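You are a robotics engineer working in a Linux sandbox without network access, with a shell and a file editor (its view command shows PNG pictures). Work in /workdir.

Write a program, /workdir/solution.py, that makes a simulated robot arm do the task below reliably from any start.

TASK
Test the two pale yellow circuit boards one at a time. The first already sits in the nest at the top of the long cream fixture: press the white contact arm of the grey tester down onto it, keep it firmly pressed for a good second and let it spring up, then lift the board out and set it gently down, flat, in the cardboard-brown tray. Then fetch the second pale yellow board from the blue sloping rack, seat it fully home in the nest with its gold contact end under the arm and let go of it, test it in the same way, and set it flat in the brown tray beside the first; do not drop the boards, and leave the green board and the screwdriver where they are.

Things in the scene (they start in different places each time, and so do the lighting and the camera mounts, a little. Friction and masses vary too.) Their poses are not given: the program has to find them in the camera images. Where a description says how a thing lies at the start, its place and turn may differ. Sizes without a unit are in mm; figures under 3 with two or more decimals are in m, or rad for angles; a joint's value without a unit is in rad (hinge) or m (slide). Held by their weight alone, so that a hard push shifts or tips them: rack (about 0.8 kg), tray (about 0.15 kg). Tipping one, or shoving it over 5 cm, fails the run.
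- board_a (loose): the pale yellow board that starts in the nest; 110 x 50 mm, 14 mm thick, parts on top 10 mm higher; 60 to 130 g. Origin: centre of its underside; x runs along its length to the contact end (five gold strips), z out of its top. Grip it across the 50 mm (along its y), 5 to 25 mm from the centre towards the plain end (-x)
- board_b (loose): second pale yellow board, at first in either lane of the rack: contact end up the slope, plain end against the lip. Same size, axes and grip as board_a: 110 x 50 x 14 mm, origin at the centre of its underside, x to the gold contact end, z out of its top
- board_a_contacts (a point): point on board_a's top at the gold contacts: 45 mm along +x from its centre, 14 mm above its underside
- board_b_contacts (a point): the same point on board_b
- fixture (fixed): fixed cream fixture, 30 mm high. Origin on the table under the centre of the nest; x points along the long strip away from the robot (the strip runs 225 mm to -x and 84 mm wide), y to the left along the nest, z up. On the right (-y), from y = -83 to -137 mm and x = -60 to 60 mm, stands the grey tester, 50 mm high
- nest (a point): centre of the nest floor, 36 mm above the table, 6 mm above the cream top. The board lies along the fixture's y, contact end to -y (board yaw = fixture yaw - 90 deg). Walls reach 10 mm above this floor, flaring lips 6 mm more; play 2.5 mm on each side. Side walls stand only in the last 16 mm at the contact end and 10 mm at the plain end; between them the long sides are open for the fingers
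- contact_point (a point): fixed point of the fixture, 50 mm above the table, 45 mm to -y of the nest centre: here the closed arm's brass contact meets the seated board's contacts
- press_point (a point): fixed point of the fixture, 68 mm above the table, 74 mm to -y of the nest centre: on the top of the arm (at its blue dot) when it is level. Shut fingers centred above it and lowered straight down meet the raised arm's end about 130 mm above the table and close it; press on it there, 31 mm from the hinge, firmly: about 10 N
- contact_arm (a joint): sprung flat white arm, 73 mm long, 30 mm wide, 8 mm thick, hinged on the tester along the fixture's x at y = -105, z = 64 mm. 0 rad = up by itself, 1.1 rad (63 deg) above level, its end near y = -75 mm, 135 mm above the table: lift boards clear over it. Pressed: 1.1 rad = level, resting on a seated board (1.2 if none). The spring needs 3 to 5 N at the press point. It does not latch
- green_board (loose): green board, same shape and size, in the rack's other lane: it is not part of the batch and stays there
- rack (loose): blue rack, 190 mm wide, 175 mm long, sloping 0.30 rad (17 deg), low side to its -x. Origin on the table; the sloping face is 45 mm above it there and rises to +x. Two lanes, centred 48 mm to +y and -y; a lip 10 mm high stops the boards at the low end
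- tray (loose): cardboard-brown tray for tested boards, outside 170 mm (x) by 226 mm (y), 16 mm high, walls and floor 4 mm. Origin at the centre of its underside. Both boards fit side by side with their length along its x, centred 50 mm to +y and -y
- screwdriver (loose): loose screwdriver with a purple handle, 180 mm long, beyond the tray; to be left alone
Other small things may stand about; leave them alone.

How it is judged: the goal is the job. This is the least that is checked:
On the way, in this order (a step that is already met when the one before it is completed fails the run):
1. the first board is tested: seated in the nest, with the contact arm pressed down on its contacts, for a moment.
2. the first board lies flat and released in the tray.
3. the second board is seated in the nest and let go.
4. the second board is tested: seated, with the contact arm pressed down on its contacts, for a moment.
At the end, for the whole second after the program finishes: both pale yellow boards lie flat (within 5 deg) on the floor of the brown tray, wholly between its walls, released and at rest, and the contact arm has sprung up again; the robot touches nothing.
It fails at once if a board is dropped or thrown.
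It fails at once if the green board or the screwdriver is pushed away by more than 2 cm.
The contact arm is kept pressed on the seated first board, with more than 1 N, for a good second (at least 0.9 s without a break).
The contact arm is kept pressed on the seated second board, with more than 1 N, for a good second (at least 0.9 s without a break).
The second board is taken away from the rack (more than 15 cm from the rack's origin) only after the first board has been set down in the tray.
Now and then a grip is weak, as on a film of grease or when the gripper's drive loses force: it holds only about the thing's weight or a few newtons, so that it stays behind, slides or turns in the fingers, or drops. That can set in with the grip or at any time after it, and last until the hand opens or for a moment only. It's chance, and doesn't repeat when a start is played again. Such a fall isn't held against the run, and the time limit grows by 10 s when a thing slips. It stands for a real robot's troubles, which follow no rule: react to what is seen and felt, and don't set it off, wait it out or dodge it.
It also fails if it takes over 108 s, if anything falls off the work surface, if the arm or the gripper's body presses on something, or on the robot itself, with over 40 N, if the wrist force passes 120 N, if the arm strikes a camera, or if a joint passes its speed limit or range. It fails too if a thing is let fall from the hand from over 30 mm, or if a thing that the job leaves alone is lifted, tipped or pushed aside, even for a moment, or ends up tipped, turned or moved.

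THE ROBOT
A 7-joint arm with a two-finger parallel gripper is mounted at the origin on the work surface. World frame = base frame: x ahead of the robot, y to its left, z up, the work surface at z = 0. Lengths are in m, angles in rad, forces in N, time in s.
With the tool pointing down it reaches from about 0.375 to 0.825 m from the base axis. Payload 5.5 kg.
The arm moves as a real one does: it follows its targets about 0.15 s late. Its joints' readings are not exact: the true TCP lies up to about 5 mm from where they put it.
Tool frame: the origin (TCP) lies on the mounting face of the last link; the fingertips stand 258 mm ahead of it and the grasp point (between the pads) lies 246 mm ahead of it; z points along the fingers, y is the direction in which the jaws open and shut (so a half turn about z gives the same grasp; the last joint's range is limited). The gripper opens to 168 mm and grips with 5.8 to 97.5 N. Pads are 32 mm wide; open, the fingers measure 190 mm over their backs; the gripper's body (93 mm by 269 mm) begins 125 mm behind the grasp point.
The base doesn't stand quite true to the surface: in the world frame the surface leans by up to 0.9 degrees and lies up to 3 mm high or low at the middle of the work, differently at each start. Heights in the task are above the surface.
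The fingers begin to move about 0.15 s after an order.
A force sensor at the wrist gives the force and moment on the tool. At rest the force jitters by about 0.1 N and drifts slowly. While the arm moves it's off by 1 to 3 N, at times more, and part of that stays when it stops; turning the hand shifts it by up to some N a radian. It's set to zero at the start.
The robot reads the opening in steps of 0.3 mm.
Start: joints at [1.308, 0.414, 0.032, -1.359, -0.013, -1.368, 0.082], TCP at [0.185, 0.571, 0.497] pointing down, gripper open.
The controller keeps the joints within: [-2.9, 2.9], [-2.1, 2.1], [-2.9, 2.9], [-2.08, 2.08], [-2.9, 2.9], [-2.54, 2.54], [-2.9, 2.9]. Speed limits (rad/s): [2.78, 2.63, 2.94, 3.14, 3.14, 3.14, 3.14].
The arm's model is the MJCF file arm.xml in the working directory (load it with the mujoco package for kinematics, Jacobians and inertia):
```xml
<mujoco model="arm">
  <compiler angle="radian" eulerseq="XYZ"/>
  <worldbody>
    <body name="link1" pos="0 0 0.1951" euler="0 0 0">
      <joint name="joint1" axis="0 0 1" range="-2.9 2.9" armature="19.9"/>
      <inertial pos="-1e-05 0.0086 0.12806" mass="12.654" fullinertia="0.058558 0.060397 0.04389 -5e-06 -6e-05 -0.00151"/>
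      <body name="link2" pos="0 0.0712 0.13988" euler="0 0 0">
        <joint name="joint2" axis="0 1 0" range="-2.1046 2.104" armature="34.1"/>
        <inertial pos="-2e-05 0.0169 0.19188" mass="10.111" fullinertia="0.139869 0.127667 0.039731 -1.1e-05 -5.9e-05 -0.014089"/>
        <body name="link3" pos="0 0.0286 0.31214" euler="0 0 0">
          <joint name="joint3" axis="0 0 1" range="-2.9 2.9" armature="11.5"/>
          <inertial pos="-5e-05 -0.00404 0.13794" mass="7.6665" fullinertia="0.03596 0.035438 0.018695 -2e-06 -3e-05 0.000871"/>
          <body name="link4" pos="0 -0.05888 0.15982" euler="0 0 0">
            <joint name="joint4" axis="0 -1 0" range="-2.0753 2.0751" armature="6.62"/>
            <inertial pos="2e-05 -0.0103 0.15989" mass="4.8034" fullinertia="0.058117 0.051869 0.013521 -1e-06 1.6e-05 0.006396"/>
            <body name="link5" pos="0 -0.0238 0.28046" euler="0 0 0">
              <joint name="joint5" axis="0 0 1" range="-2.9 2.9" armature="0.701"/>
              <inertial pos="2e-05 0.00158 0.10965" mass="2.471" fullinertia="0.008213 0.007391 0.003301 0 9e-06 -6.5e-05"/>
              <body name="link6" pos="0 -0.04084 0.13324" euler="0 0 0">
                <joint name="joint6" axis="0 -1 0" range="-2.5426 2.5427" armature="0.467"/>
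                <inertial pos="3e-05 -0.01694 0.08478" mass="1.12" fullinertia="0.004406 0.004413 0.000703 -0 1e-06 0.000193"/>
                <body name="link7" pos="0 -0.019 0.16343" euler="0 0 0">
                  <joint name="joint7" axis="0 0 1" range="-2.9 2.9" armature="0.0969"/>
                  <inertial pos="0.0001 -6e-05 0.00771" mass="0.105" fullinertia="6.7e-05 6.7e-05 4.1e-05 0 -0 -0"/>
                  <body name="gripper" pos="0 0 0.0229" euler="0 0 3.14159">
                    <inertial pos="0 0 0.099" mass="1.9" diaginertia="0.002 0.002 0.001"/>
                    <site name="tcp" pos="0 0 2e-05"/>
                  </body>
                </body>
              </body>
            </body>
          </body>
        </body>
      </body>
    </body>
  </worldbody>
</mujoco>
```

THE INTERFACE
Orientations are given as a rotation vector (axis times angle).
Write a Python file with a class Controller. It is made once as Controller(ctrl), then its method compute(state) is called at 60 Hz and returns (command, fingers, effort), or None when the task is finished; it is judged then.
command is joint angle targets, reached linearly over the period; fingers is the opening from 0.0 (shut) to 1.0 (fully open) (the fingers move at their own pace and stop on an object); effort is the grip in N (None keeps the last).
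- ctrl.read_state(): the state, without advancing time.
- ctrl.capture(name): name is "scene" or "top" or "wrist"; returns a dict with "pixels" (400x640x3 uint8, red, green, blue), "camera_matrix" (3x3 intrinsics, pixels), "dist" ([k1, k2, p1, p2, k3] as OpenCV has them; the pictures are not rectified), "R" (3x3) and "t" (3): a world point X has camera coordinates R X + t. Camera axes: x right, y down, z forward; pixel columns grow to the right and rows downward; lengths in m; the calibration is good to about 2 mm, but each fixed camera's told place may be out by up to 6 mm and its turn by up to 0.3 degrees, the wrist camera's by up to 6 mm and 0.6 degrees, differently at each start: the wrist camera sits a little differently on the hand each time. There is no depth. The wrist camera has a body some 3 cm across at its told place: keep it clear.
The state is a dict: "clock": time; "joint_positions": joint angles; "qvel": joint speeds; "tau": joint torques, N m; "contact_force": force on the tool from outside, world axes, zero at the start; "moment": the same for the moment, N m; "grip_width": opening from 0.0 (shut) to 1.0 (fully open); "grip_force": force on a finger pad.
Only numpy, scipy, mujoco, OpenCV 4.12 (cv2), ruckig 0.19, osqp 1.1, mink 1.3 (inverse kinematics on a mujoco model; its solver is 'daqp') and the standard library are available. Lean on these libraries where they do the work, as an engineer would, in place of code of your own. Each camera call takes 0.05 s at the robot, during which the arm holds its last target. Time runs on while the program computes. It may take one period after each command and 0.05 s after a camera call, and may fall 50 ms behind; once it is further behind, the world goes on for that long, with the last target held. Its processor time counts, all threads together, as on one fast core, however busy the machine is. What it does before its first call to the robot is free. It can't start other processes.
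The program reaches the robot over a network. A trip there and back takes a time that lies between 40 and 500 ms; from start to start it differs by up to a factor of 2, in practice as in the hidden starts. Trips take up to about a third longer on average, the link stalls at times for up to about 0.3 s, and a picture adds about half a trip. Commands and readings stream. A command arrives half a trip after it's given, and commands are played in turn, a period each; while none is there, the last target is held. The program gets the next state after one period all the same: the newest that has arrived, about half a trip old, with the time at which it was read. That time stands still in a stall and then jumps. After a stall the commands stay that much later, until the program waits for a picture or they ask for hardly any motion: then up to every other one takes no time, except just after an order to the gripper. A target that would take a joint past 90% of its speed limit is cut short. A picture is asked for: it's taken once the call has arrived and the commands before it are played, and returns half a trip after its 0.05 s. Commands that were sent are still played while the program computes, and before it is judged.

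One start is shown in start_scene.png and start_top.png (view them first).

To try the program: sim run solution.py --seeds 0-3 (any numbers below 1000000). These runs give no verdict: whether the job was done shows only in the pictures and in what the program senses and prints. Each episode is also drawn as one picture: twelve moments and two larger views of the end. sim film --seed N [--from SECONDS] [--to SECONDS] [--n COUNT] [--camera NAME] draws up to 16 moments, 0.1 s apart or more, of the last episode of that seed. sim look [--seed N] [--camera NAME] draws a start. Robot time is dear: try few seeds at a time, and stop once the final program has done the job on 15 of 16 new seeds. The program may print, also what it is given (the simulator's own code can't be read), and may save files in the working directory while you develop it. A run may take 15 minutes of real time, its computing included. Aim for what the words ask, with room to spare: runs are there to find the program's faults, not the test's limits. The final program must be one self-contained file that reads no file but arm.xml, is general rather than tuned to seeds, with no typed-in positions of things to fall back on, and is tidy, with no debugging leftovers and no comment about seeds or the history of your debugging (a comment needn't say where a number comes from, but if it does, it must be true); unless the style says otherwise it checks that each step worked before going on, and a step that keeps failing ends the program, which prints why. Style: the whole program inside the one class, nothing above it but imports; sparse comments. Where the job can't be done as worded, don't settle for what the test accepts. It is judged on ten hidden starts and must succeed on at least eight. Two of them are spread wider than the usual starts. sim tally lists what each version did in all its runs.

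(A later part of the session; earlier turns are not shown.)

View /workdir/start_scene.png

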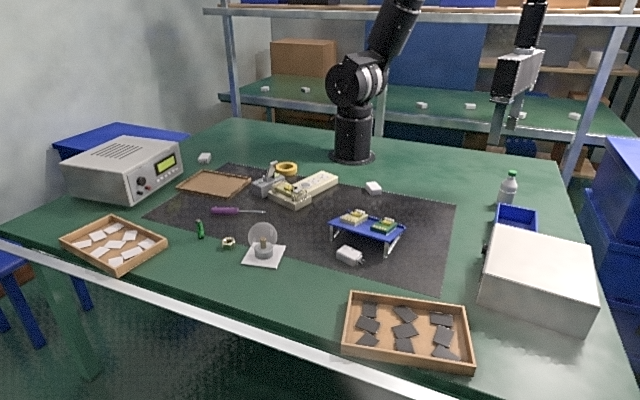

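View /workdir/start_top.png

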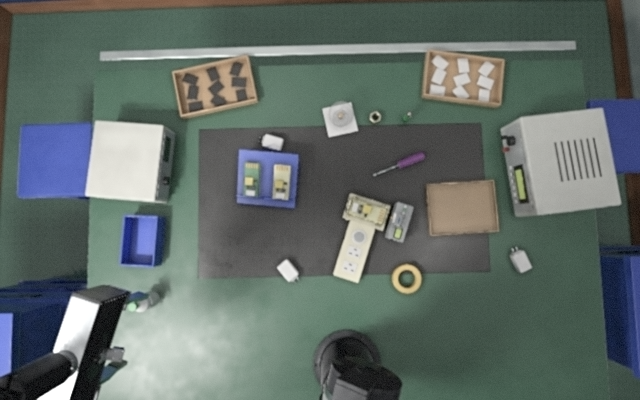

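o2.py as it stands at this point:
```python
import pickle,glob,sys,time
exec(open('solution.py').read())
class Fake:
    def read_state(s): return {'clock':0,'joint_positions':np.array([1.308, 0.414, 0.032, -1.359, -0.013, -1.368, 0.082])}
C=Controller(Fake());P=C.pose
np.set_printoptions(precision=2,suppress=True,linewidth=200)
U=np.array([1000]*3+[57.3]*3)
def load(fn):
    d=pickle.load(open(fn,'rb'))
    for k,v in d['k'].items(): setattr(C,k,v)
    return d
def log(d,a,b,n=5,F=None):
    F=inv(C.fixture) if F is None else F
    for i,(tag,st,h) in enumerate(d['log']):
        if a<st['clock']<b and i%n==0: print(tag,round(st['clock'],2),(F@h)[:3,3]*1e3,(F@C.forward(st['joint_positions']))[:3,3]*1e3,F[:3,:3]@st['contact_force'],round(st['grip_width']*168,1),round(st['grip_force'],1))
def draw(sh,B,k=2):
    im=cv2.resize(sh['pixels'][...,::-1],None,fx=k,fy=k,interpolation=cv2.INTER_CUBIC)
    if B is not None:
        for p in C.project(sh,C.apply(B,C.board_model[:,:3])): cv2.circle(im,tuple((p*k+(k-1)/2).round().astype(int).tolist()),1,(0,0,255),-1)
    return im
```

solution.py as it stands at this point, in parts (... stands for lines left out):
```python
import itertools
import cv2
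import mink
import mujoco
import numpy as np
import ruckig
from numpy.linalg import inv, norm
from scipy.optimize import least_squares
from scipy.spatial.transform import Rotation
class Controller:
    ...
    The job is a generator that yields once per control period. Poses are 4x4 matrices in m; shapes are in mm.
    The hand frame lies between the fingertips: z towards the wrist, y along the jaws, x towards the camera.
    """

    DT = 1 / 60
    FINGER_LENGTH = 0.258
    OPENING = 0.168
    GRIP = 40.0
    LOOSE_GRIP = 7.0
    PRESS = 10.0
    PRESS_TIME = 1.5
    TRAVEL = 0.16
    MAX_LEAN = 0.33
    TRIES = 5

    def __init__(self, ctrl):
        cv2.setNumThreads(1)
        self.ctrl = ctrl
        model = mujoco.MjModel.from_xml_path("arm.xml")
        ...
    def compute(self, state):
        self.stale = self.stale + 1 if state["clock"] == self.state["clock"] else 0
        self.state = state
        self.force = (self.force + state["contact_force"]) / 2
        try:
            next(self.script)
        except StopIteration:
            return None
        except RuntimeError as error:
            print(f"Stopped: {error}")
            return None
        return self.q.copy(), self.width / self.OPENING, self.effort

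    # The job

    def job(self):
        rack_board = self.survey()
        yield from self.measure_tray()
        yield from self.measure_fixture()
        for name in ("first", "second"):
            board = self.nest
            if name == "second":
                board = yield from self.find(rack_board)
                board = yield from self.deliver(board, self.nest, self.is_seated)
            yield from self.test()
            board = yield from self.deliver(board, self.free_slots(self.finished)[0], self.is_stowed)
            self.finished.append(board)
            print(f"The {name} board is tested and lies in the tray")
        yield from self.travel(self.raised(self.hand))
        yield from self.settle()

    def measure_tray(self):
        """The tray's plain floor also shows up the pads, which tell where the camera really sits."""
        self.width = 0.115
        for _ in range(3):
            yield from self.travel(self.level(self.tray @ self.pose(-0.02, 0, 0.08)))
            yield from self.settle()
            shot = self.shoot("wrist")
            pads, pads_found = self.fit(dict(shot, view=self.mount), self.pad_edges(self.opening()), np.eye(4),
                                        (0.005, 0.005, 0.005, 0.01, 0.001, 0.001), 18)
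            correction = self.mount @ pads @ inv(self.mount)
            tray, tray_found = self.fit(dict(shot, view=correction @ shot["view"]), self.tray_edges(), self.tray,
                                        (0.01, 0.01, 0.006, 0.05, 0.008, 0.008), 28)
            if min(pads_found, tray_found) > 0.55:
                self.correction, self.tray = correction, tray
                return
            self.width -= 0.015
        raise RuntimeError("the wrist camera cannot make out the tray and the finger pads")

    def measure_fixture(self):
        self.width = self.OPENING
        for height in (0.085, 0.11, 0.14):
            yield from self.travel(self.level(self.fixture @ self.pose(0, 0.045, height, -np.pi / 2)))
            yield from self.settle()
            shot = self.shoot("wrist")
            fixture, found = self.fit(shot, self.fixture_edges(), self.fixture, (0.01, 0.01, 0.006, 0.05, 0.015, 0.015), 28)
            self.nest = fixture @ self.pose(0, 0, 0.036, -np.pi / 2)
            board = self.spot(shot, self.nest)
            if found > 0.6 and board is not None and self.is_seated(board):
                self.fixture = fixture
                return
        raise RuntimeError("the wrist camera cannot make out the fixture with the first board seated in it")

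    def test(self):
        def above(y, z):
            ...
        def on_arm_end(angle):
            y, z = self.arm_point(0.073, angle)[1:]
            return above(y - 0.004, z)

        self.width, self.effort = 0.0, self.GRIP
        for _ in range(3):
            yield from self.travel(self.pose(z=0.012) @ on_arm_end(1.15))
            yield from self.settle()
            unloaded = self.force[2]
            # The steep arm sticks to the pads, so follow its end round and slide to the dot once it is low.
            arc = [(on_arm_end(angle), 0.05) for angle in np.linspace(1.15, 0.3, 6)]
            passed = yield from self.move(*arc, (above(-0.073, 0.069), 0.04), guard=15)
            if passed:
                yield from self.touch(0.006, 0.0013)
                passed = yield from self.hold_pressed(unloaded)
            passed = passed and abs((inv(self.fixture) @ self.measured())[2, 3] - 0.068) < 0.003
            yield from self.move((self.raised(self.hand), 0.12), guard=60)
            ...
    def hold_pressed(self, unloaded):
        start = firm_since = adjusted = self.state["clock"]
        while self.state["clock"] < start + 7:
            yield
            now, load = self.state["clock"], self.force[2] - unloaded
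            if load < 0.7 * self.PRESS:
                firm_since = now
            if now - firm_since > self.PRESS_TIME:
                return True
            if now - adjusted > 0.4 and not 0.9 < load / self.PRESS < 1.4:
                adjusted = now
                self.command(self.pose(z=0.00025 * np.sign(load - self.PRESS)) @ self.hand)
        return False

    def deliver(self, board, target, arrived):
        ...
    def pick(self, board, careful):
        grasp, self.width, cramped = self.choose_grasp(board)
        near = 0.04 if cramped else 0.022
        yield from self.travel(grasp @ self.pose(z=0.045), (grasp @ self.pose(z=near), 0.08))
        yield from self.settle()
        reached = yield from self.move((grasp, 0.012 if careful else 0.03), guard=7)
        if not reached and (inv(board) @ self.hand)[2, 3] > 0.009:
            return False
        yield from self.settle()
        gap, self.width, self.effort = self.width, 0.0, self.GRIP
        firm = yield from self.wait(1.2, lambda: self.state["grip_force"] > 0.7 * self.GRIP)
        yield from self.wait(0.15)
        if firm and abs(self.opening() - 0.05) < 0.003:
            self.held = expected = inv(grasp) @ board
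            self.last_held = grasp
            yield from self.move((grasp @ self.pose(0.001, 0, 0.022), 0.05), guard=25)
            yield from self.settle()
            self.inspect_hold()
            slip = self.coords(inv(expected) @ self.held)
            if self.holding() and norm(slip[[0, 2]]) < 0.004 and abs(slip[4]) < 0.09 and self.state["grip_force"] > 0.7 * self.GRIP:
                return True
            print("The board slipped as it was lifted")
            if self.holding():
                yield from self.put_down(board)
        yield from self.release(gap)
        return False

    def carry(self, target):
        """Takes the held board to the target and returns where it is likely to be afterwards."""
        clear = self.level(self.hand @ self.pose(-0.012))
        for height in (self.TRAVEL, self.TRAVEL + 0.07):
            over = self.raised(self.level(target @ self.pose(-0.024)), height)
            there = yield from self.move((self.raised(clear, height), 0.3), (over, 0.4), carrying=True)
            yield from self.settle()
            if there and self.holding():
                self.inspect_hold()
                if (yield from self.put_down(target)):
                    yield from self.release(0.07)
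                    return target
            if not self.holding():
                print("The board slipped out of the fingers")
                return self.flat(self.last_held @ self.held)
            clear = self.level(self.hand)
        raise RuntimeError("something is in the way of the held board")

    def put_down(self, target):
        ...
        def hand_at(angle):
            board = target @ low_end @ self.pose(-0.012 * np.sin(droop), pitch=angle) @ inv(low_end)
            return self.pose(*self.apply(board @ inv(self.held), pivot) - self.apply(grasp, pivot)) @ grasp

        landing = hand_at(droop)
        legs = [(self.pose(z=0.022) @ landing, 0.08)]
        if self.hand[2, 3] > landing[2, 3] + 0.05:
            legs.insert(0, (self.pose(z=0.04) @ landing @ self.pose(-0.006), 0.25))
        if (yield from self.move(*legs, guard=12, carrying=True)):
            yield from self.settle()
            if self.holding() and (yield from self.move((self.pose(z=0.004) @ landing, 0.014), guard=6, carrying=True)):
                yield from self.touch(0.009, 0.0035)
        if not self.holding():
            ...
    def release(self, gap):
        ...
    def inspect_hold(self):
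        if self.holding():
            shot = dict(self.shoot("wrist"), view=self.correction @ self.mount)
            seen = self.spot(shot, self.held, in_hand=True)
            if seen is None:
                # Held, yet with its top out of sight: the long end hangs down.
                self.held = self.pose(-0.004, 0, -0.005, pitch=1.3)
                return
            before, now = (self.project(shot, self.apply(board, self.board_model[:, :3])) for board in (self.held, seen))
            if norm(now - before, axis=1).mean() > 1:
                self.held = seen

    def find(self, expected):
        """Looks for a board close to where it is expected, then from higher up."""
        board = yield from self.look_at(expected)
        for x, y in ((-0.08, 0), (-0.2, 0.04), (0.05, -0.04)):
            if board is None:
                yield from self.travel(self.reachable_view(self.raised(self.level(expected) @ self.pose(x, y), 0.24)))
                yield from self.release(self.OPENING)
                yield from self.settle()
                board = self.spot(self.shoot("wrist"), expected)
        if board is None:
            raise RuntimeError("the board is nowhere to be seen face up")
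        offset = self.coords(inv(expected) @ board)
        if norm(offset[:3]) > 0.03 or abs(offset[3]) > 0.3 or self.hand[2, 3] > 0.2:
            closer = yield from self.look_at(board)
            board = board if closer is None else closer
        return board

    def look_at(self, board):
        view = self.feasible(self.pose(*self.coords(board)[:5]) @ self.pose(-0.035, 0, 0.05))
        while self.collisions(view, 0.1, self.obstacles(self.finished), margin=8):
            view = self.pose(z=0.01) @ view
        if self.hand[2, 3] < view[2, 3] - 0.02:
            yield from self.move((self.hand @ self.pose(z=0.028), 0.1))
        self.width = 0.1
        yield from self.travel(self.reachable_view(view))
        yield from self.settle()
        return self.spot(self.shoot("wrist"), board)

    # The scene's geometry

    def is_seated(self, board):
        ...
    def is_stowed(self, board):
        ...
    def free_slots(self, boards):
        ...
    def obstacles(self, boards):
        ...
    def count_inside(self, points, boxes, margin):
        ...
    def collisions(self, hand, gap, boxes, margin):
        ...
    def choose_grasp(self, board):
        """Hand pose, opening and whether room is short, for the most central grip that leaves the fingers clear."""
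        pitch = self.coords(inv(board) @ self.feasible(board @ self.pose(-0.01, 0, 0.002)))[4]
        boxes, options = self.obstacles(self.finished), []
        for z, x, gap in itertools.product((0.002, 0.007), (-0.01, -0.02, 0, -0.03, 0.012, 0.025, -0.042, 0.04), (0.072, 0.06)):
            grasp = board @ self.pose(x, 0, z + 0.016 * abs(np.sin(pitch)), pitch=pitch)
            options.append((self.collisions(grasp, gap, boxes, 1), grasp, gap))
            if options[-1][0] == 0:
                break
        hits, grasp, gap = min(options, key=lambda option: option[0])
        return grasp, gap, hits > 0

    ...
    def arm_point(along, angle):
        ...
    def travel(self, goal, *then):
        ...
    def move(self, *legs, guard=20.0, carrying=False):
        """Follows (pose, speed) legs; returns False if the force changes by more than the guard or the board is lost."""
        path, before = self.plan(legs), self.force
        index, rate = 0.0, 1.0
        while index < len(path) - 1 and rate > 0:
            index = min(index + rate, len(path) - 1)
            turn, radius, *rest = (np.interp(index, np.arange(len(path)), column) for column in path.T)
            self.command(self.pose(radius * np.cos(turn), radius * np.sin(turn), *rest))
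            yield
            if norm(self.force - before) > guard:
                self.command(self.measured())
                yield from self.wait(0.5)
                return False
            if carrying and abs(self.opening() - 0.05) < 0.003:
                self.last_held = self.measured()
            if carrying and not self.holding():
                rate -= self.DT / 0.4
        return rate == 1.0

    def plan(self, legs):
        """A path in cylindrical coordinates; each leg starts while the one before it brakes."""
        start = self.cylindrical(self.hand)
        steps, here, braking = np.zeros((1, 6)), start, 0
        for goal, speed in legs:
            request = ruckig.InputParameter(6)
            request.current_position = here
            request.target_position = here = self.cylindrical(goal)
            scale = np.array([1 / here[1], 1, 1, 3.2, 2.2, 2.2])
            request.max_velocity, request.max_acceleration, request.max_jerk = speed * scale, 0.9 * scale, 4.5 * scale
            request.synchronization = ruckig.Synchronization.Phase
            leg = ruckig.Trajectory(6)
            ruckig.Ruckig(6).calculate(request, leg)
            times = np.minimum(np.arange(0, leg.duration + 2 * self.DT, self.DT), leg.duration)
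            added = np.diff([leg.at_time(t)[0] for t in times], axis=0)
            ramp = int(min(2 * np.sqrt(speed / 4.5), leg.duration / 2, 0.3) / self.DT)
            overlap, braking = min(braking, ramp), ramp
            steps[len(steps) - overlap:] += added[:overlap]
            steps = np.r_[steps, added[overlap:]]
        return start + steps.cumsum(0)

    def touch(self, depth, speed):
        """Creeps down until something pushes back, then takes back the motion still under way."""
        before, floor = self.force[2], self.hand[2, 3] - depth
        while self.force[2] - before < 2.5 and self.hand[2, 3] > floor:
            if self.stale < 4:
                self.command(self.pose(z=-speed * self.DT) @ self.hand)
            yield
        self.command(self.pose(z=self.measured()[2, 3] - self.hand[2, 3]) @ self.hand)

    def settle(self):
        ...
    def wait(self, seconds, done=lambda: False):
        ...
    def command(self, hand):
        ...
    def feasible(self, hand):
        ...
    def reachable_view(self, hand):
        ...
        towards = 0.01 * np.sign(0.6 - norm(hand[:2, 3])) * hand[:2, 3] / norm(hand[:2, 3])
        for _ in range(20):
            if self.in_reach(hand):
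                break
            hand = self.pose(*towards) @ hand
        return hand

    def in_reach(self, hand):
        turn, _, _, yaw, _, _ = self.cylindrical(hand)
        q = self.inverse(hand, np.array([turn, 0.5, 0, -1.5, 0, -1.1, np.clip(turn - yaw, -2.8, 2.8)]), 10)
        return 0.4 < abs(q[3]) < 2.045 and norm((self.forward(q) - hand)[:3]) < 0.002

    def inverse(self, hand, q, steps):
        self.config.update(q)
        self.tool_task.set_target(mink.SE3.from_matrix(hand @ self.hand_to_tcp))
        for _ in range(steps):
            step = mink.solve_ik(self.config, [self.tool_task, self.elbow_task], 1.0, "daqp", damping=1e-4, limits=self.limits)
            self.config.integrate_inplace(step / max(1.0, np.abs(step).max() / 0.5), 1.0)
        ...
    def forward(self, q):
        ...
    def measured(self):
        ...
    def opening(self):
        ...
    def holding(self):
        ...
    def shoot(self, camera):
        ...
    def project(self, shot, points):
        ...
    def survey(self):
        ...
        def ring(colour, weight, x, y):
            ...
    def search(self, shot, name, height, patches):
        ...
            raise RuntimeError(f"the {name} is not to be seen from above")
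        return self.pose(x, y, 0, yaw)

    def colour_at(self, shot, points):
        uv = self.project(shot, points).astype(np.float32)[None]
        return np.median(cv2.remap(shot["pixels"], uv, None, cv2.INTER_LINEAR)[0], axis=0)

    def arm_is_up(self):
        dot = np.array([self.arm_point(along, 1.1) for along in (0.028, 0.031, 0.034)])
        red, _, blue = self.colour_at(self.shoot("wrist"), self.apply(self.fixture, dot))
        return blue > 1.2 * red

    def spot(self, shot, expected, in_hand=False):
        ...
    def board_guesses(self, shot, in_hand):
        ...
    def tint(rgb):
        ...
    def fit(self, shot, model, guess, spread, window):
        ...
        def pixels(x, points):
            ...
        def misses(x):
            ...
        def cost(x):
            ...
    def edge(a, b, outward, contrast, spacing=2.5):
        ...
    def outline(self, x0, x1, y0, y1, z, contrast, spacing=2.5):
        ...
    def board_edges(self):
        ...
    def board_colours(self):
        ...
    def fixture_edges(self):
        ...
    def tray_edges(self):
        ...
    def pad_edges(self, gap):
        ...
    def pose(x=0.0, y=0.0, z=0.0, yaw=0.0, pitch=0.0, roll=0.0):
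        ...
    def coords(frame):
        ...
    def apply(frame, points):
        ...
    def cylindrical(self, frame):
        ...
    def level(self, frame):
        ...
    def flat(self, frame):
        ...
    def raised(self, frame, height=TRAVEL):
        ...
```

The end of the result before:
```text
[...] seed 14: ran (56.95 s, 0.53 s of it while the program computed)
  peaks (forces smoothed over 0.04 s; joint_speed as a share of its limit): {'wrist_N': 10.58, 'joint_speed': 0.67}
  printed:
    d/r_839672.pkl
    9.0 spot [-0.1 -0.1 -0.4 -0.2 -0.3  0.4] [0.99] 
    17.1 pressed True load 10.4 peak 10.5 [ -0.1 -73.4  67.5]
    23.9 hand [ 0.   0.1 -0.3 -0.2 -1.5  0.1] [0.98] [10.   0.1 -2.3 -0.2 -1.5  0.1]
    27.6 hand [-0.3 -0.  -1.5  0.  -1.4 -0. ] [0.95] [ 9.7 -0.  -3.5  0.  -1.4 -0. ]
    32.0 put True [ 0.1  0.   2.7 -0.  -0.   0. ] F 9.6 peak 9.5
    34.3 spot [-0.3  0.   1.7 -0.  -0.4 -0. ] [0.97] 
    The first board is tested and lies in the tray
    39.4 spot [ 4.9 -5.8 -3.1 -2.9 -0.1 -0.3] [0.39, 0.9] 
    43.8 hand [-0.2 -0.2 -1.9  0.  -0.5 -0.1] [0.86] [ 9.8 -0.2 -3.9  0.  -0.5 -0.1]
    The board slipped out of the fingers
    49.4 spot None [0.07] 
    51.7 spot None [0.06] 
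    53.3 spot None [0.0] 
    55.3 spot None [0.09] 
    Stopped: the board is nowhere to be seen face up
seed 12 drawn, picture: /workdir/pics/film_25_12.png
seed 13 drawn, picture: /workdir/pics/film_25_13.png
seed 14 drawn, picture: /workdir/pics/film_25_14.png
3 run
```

```bash
cd /workdir; python - <<'E'
from o2 import *
d=load('d/r_839672.pkl');sp=d['spots']
im=[draw(s[0],s[3],1) for s in sp[-4:]]
d=load('d/r_1341263.pkl');sp=d['spots']
cv2.imwrite('m.jpg',np.hstack([np.vstack(im[:2])]+[draw(sp[i][0],sp[i][3],4)[450:1250,1050:1550] for i in (-3,-2)]))
print([ (round(st['clock'],2),round(st['grip_force'],1)) for t,st,h in d['log'] if 92.3<st['clock']<95.4 and st['grip_force']<39])
E
```

View /workdir/m.jpg

```text
[(93.55, 22.5), (93.58, 8.3), (93.6, 6.8), (93.62, 6.1)]
```

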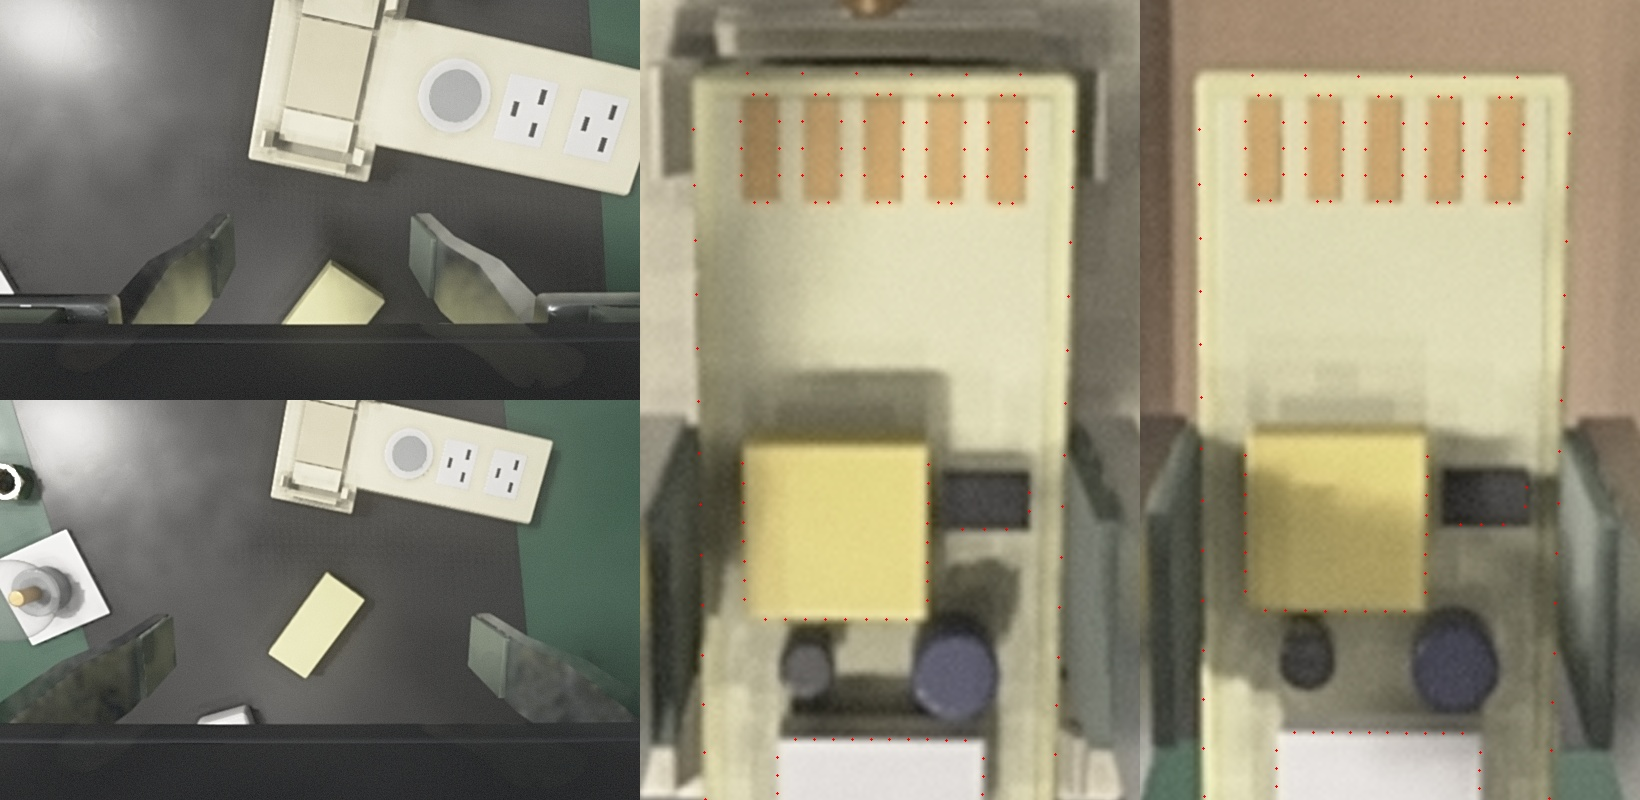

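```bash
cd /workdir; python - <<'E'
from o2 import *
for fn in glob.glob('d/r_*'):
    d=pickle.load(open(fn,'rb'))
    L=[(round(st['clock'],1),round(st['grip_force'],1)) for t,st,h in d['log'] if 49<st['grip_width']*168<50.5 and 0<st['grip_force']<30]
    if len(L)>3: print(fn,len(L),L[::max(1,len(L)//8)])
for z in(.006,.038):
  for r in(.46,.44,.43,.42,.41,.40,.38,.80,.84,.87):
    C.q=C.inverse(P(r,0,.16),np.array([0,.5,0,-1.5,0,-1.1,0]),30);C.hand=P(r,0,.16);v=0
    for p in C.plan([(P(r,0,z+.04),.25),(P(r,0,z),.03)]):
        q=C.q;C.command(P(p[1],0,p[2]));v=max(v,np.abs(C.q-q).max()*60)
    print(z,r,C.q,C.coords(inv(C.hand)@C.forward(C.q))*U,round(v,2))
for fn in glob.glob('d/r_*'):
    d=load(fn);print(*[(C.coords(T)*U)[[0,1,3]].round() for T in(C.fixture,C.tray,C.slope)])
E
```

```text
d/r_675174.pkl 35 [(22.1, 30.0), (22.1, 12.4), (22.2, 11.5), (22.3, 11.4), (22.4, 11.4), (22.4, 11.4), (22.5, 11.4), (22.6, 11.4), (22.6, 11.4)]
d/r_291099.pkl 7 [(20.8, 4.4), (51.2, 5.7), (59.0, 2.6), (73.7, 5.5), (77.0, 2.3), (85.8, 9.7), (94.1, 3.9)]
d/r_722261.pkl 9 [(21.7, 5.1), (43.3, 30.0), (43.4, 17.3), (43.4, 12.6), (43.4, 10.8), (43.4, 10.0), (43.4, 9.6), (43.4, 9.5), (75.1, 2.1)]
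d/r_320114.pkl 41 [(32.0, 2.4), (41.8, 16.0), (41.9, 14.7), (42.0, 14.7), (42.0, 14.7), (42.1, 14.7), (42.2, 14.7), (42.3, 14.7), (90.1, 27.3)]
d/r_2008333.pkl 34 [(24.9, 2.0), (56.5, 12.6), (56.6, 4.1), (56.7, 3.8), (56.7, 3.8), (56.8, 3.8), (56.9, 3.8), (56.9, 3.8), (96.7, 4.9)]
d/r_1341263.pkl 455 [(24.7, 3.5), (35.0, 7.0), (46.8, 19.4), (48.0, 19.4), (48.9, 19.4), (49.9, 19.4), (50.8, 19.4), (51.7, 19.4), (52.7, 0.4)]
d/r_839672.pkl 45 [(32.3, 2.6), (42.9, 11.7), (42.9, 10.8), (43.0, 10.8), (43.1, 10.8), (43.2, 10.8), (43.3, 10.8), (43.4, 10.8), (43.5, 10.8)]
d/r_233363.pkl 168 [(32.4, 6.9), (32.7, 7.0), (33.1, 7.0), (33.4, 7.0), (33.8, 7.0), (55.9, 7.0), (56.3, 7.0), (56.6, 7.0)]
d/r_1799218606.266.pkl 5 [(22.4, 4.6), (32.0, 2.7), (47.2, 5.4), (56.2, 3.0), (71.6, 4.8)]
d/r_1155785.pkl 4 [(21.3, 5.2), (30.0, 2.4), (49.7, 2.3), (73.9, 2.8)]
0.006 0.46 [ 0.09  0.42  0.   -2.02 -0.   -0.7   0.09] [-0. -0.  0. -0. -0. -0.] 0.61
0.006 0.44 [ 0.15  0.4  -0.07 -2.06  0.04 -0.68  0.06] [0.01 0.   0.   0.   0.   0.  ] 0.62
0.006 0.43 [ 0.23  0.41 -0.15 -2.06  0.1  -0.68  0.01] [0.03 0.   0.01 0.   0.   0.  ] 0.63
0.006 0.42 [ 0.3   0.43 -0.24 -2.06  0.16 -0.68 -0.04] [0.04 0.   0.01 0.   0.   0.  ] 0.94
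0.006 0.41 [ 0.37  0.44 -0.33 -2.06  0.22 -0.68 -0.1 ] [0.06 0.01 0.01 0.   0.   0.  ] 1.19
0.006 0.4 [ 0.44  0.46 -0.41 -2.06  0.29 -0.68 -0.16] [0.07 0.01 0.01 0.   0.   0.  ] 1.3
0.006 0.38 [ 0.59  0.52 -0.59 -2.06  0.44 -0.7  -0.29] [0.11 0.01 0.02 0.   0.01 0.  ] 1.31
0.006 0.8 [ 0.05  1.03 -0.   -0.85  0.   -1.26  0.05] [0. 0. 0. 0. 0. 0.] 0.5
0.006 0.84 [ 0.05  1.16 -0.   -0.6   0.   -1.39  0.05] [0. 0. 0. 0. 0. 0.] 0.76
0.006 0.87 [ 0.05  1.3  -0.   -0.29  0.   -1.55  0.05] [0. 0. 0. 0. 0. 0.] 2.1
0.038 0.46 [ 0.09  0.36  0.   -2.   -0.   -0.78  0.09] [-0. -0.  0. -0. -0. -0.] 0.49
0.038 0.44 [ 0.1   0.33  0.   -2.05 -0.   -0.76  0.1 ] [-0. -0.  0. -0. -0. -0.] 0.5
0.038 0.43 [ 0.16  0.33 -0.08 -2.06  0.04 -0.76  0.07] [0.01 0.   0.01 0.   0.   0.  ] 0.51
0.038 0.42 [ 0.24  0.34 -0.17 -2.06  0.08 -0.75  0.03] [0.03 0.   0.01 0.   0.   0.  ] 0.52
0.038 0.41 [ 0.32  0.35 -0.26 -2.06  0.13 -0.75 -0.02] [0.05 0.01 0.02 0.   0.   0.  ] 0.89
0.038 0.4 [ 0.4   0.37 -0.35 -2.06  0.18 -0.75 -0.06] [0.07 0.01 0.02 0.   0.   0.  ] 1.09
0.038 0.38 [ 0.57  0.41 -0.54 -2.06  0.3  -0.75 -0.16] [0.11 0.01 0.03 0.   0.01 0.  ] 1.14
0.038 0.8 [ 0.05  1.01 -0.   -0.82  0.   -1.31  0.05] [0. 0. 0. 0. 0. 0.] 0.42
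0.038 0.84 [ 0.05  1.14 -0.   -0.56  0.   -1.45  0.05] [0. 0. 0. 0. 0. 0.] 0.7
0.038 0.87 [ 0.05  1.31 -0.   -0.2   0.   -1.63  0.05] [0. 0. 0. 0. 0. 0.] 2.1
[584.  97. -10.] [ 456. -362.   -4.] [500. 339.  26.]
[435. 200.  29.] [ 463. -264.   -3.] [412. 416.   6.]
[615.  74.   1.] [ 388. -258.    4.] [511. 352.  -1.]
[562.  91.  -0.] [ 369. -369.   -3.] [433. 275.  14.]
[542. -22. -11.] [ 425. -293.   -3.] [564. 269.   7.]
[493. -62. -35.] [ 582. -405.    4.] [454. 453.  38.]
[639.  10.   3.] [ 512. -338.    7.] [583. 243.   3.]
[604.   9.  11.] [ 414. -407.    1.] [516. 237. -35.]
[468. -94. -23.] [ 605. -369.   -2.] [404. 432.  -6.]
[539. -31. -27.] [ 414. -356.   -0.] [593. 304.  15.]
[ 567. -101.  -21.] [ 387. -403.    7.] [612. 245.   9.]
[ 644. -116.  -23.] [ 487. -391.    4.] [492. 301.  13.]
[604.   9.  11.] [ 414. -407.    1.] [516. 237. -35.]
[636.  33.  13.] [ 461. -218.    5.] [412. 405.  15.]
```

```bash
cd /workdir; python - <<'E'
import re
s=open('solution.py').read()
def R(a,b,n=1):
    global s
    assert s.count(a)==n,(a,s.count(a))
    s=s.replace(a,b)
def M(name,new):
    global s
    a=s.index(f"    def {name}(");m=re.search(r"\n\n    (def |@|# )",s[a:]);s=s[:a]+new.strip('\n')+s[a+m.start():] if new else s[:a]+s[a+m.start()+2:]
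M('job','''
    def job(self):
        second = self.survey()
        yield from self.measure_tray()
        yield from self.measure_fixture()
        yield from self.test()
        yield from self.stow(self.nest)
        second = yield from self.find(second)
        second = yield from self.deliver(second, self.nest, self.is_seated)
        yield from self.test()
        yield from self.stow(second)
        yield from self.recheck_first()
        print("Both boards are tested and lie in the tray")
''')
M('deliver','''
    def stow(self, board):
        slots = self.free_slots(self.finished)
        if not slots:
            raise RuntimeError("there is no room left in the tray")
        self.finished.append((yield from self.deliver(board, slots[0], self.is_stowed)))

    def recheck_first(self):
        """Withdraws the hand and makes sure that the second board has not displaced the first."""
        first = self.finished.pop(0)
        yield from self.travel(self.viewpoint(self.raised(self.level(self.tray @ self.pose(-0.06)))))
        yield from self.settle()
        if not self.still_there(first):
            first = yield from self.find(first)
            if not self.is_stowed(first):
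                yield from self.stow(first)

    def deliver(self, board, target, arrived):
        """Brings a board to the target, picking it up again wherever it ends up instead."""
        careful = False
        for _ in range(self.TRIES):
            if (yield from self.pick(board, careful)):
                placed = yield from self.carry(target)
                board = yield from (self.find(target) if placed else self.hunt(self.last_held))
            elif self.still_there(board):
                continue
            else:
                board = yield from self.find(board)
            if arrived(board):
                return board
            careful = True
        raise RuntimeError(f"a board was still not in place after {self.TRIES} tries")
''')
R("""        yield from self.travel(grasp @ self.pose(z=0.045), (grasp @ self.pose(z=near), 0.08))
        yield from self.settle()
""","""        offset = self.coords(inv(grasp) @ self.hand)
        if norm(offset[:2]) > 0.006 or offset[2] > 0.03 or norm(offset[3:]) > 0.1:
            yield from self.travel(grasp @ self.pose(z=0.045), (grasp @ self.pose(z=near), 0.08))
            yield from self.settle()
""")
R("""[2, 3] > 0.009:
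            return False""","""[2, 3] > 0.009:
            print("The fingers met something on the way to the board")
            return False""")
R("""            print("The board slipped as it was lifted")
            if self.holding():
                yield from self.put_down(board)
        yield from self.release(gap)
""","""            if self.holding():
                yield from self.put_down(board)
        print("The grip is not secure; taking a new one")
        yield from self.release(gap)
""")
R('"""Takes the held board to the target and returns where it is likely to be afterwards."""','"""Takes the held board to the target and lets go; returns False if it is lost on the way."""')
R("                    return target\n","                    return True\n")
R("return self.flat(self.last_held @ self.held)","return False")
M('flat','')
R("""            if self.holding() and (yield from self.move((self.pose(z=0.004) @ landing, 0.014), guard=6, carrying=True)):
                yield from self.touch(0.009, 0.0035)
""","""            yield from self.move((self.pose(z=0.003) @ landing, 0.015), guard=6, carrying=True)
            if self.holding():
                yield from self.touch(landing[2, 3] - 0.006, 0.003)
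""")
R("self.touch(0.006, 0.0013)","self.touch(self.hand[2, 3] - 0.006, 0.0013)")
R("def touch(self, depth, speed)","def touch(self, floor, speed)")
R("before, floor = self.force[2], self.hand[2, 3] - depth","before = self.force[2]")
M('find','''
    def find(self, expected):
        board = yield from self.look_at(expected)
        if board is None:
            return (yield from self.hunt(expected))
        offset = self.coords(inv(expected) @ board)
        if norm(offset[:3]) > 0.03 or abs(offset[3]) > 0.3:
            return (yield from self.look_closer(board))
        return board

    def hunt(self, place):
        """Looks from high up for a board that went astray near the place."""
        self.width = self.OPENING
        for x, y in ((-0.08, 0), (-0.2, 0.04), (0.05, -0.04)):
            yield from self.travel(self.viewpoint(self.raised(self.level(place) @ self.pose(x, y), 0.22)))
            yield from self.settle()
            board = self.spot(self.shoot("wrist"), place)
            if board is not None:
                return (yield from self.look_closer(board))
        raise RuntimeError("the board is nowhere to be seen face up")

    def look_closer(self, board):
        closer = yield from self.look_at(board)
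        return board if closer is None else closer
''')
R("while self.collisions(view, 0.1,","while self.collisions(view, self.GAP,")
R("self.width = 0.1\n","self.width = self.GAP\n")
R("self.release(0.07)","self.release(self.GAP)")
R("(0.072, 0.06)","(self.GAP, 0.06)")
R("    GRIP = 40.0\n","    GAP = 0.072\n    GRIP = 40.0\n")
R("self.reachable_view(view)","self.viewpoint(view)")
M('reachable_view','''
    def viewpoint(self, hand):
        """The pose, shifted into the arm's reach if need be."""
        radius = norm(hand[:2, 3])
        return self.pose(*hand[:2, 3] * (np.clip(radius, 0.375, 0.78) / radius - 1)) @ hand
''')
M('in_reach','''
    def in_reach(self, hand):
        turn, _, _, twist, _, _ = self.cylindrical(hand, 0)
        q = self.inverse(hand, np.array([turn, 0.5, 0, -1.5, 0, -1.1, np.clip(twist, -2.8, 2.8)]), 10)
        return abs(q[2]) < 0.3 and abs(q[3]) > 0.4 and norm((self.forward(q) - hand)[:3]) < 0.002
''')
M('cylindrical','''
    def cylindrical(self, frame, last_twist):
        """Turn about the base, radius, height, the last joint's twist, pitch and roll."""
        x, y, z, yaw, pitch, roll = self.coords(frame)
        turn = np.arctan2(y, x)
        twist = (turn - yaw + np.pi) % (2 * np.pi) - np.pi
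        if abs(twist) > 2.95 and abs(twist - last_twist) > 5.5:
            twist -= 2 * np.pi * np.sign(twist)
        return np.round([turn, np.hypot(x, y), z, twist, pitch, roll], 6)
''')
R("start = self.cylindrical(self.hand)","start = self.cylindrical(self.hand, self.q[6])")
R("self.cylindrical(goal)","self.cylindrical(goal, here)")
R("""            turn, radius, *rest = (np""","""            turn, radius, z, twist, pitch, roll = (np""")
R("radius * np.sin(turn), *rest))","radius * np.sin(turn), z, turn - twist, pitch, roll))")
M('command','')
s=re.sub(r"self\.command\((.*)\)\n",r"self.hand = \1\n",s)
R("""        return self.q.copy(), self.width""","""        step = self.inverse(self.hand, self.q, 2) - self.q
        self.q = self.q + step / max(1.0, np.abs(step).max() / (self.JOINT_SPEED * self.DT))
        return self.q, self.width""")
R("    TRAVEL = 0.16\n","    JOINT_SPEED = 2.1\n    TRAVEL = 0.16\n")
R("""        self.width = self.OPENING
        for height in (0.085, 0.11, 0.14):
            yield from self.travel(self.level(self.fixture @ self.pose(0, 0.045, height""","""        self.width = self.GAP
        for height in (0.1, 0.125, 0.15):
            yield from self.travel(self.level(self.fixture @ self.pose(0, 0.06, height""")
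R("""            before, now = (self.project(shot, self.apply(board, self.board_model[:, :3])) for board in (self.held, seen))
            if norm(now - before, axis=1).mean() > 1:
                self.held = seen
""","""            elif self.shift(shot, self.held, seen) > 1:
                self.held = seen

    def still_there(self, board):
        shot = self.shoot("wrist")
        seen = self.spot(shot, board)
        return seen is not None and self.shift(shot, board, seen) < 3
""")
R("pitch=1.3)\n                return\n","pitch=1.3)\n")
R("""    def arm_is_up(self):""",'''    def shift(self, shot, one, other):
        """Mean distance in pixels between two poses of a board."""
        points = self.board_model[:, :3]
        return norm(self.project(shot, self.apply(one, points)) - self.project(shot, self.apply(other, points)), axis=1).mean()

    def arm_is_up(self):''')
R("(on_arm_end(angle), 0.05)","(on_arm_end(angle), 0.06)")
R("0.069), 0.04)","0.069), 0.05)")
R("(self.raised(self.hand), 0.12)","(self.raised(self.hand, 0.15), 0.15)")
open('solution.py','w').write(s)
E
python - <<'E'
from o2 import *
for r in (.42,.55,.7):
 for tw in (3.14,-3.14):
    C.q=C.inverse(P(r,0,.16),np.array([0,.5,0,-1.5,0,-1.1,0]),30);C.hand=P(r,0,.16);v=0
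    for p in C.plan([(P(r,0,.16,-tw),.55),(P(r,0,.005,-tw),.25)]):
        h=P(p[1],0,p[2],-p[3]);q=C.q;C.q=C.inverse(h,q,2);v=max(v,np.abs(C.q-q).max()*60)
    print(r,tw,C.q,C.coords(inv(h)@C.forward(C.q))*U,round(v,2))
E
for s in $(seq 100 135); do sim look --seed $s --camera top; done | sed 's/picture: //' > looks.txt
cat > t5.py <<'E'
from o2 import *
d=pickle.load(open(sorted(glob.glob('d/s0_*'))[0],'rb'));out=[]
for i,f in enumerate(open('looks.txt').read().split()):
    im=cv2.imread(f);d['top']['pixels']=im[...,::-1].copy();C.ctrl.capture=lambda n:d[n]
    b=C.survey();sh=C.shoot('top')
    for T,(x0,x1,y,z) in((C.fixture,(-225,42,42,30)),(C.tray,(-85,85,113,16)),(b,(-55,55,25,14))):
        cv2.polylines(im,[C.project(sh,C.apply(T,np.array([[x0,-y,z],[x1,-y,z],[x1,y,z],[x0,y,z]])/1e3)).round().astype(np.int32)],False,(0,0,255))
    im=im[90:320,130:530].copy();cv2.putText(im,str(100+i),(2,225),0,.5,(0,255,255));out.append(im)
cv2.imwrite('m.jpg',np.vstack([np.hstack(out[i:i+4]) for i in range(0,36,4)]))
E
python t5.py
```

View /workdir/m.jpg

```text
Traceback (most recent call last):
  File "<stdin>", line 5, in <module>
  File "<string>", line 421, in plan
  File "<string>", line 762, in cylindrical
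ValueError: The truth value of an array with more than one element is ambiguous. Use a.any() or a.all()
```

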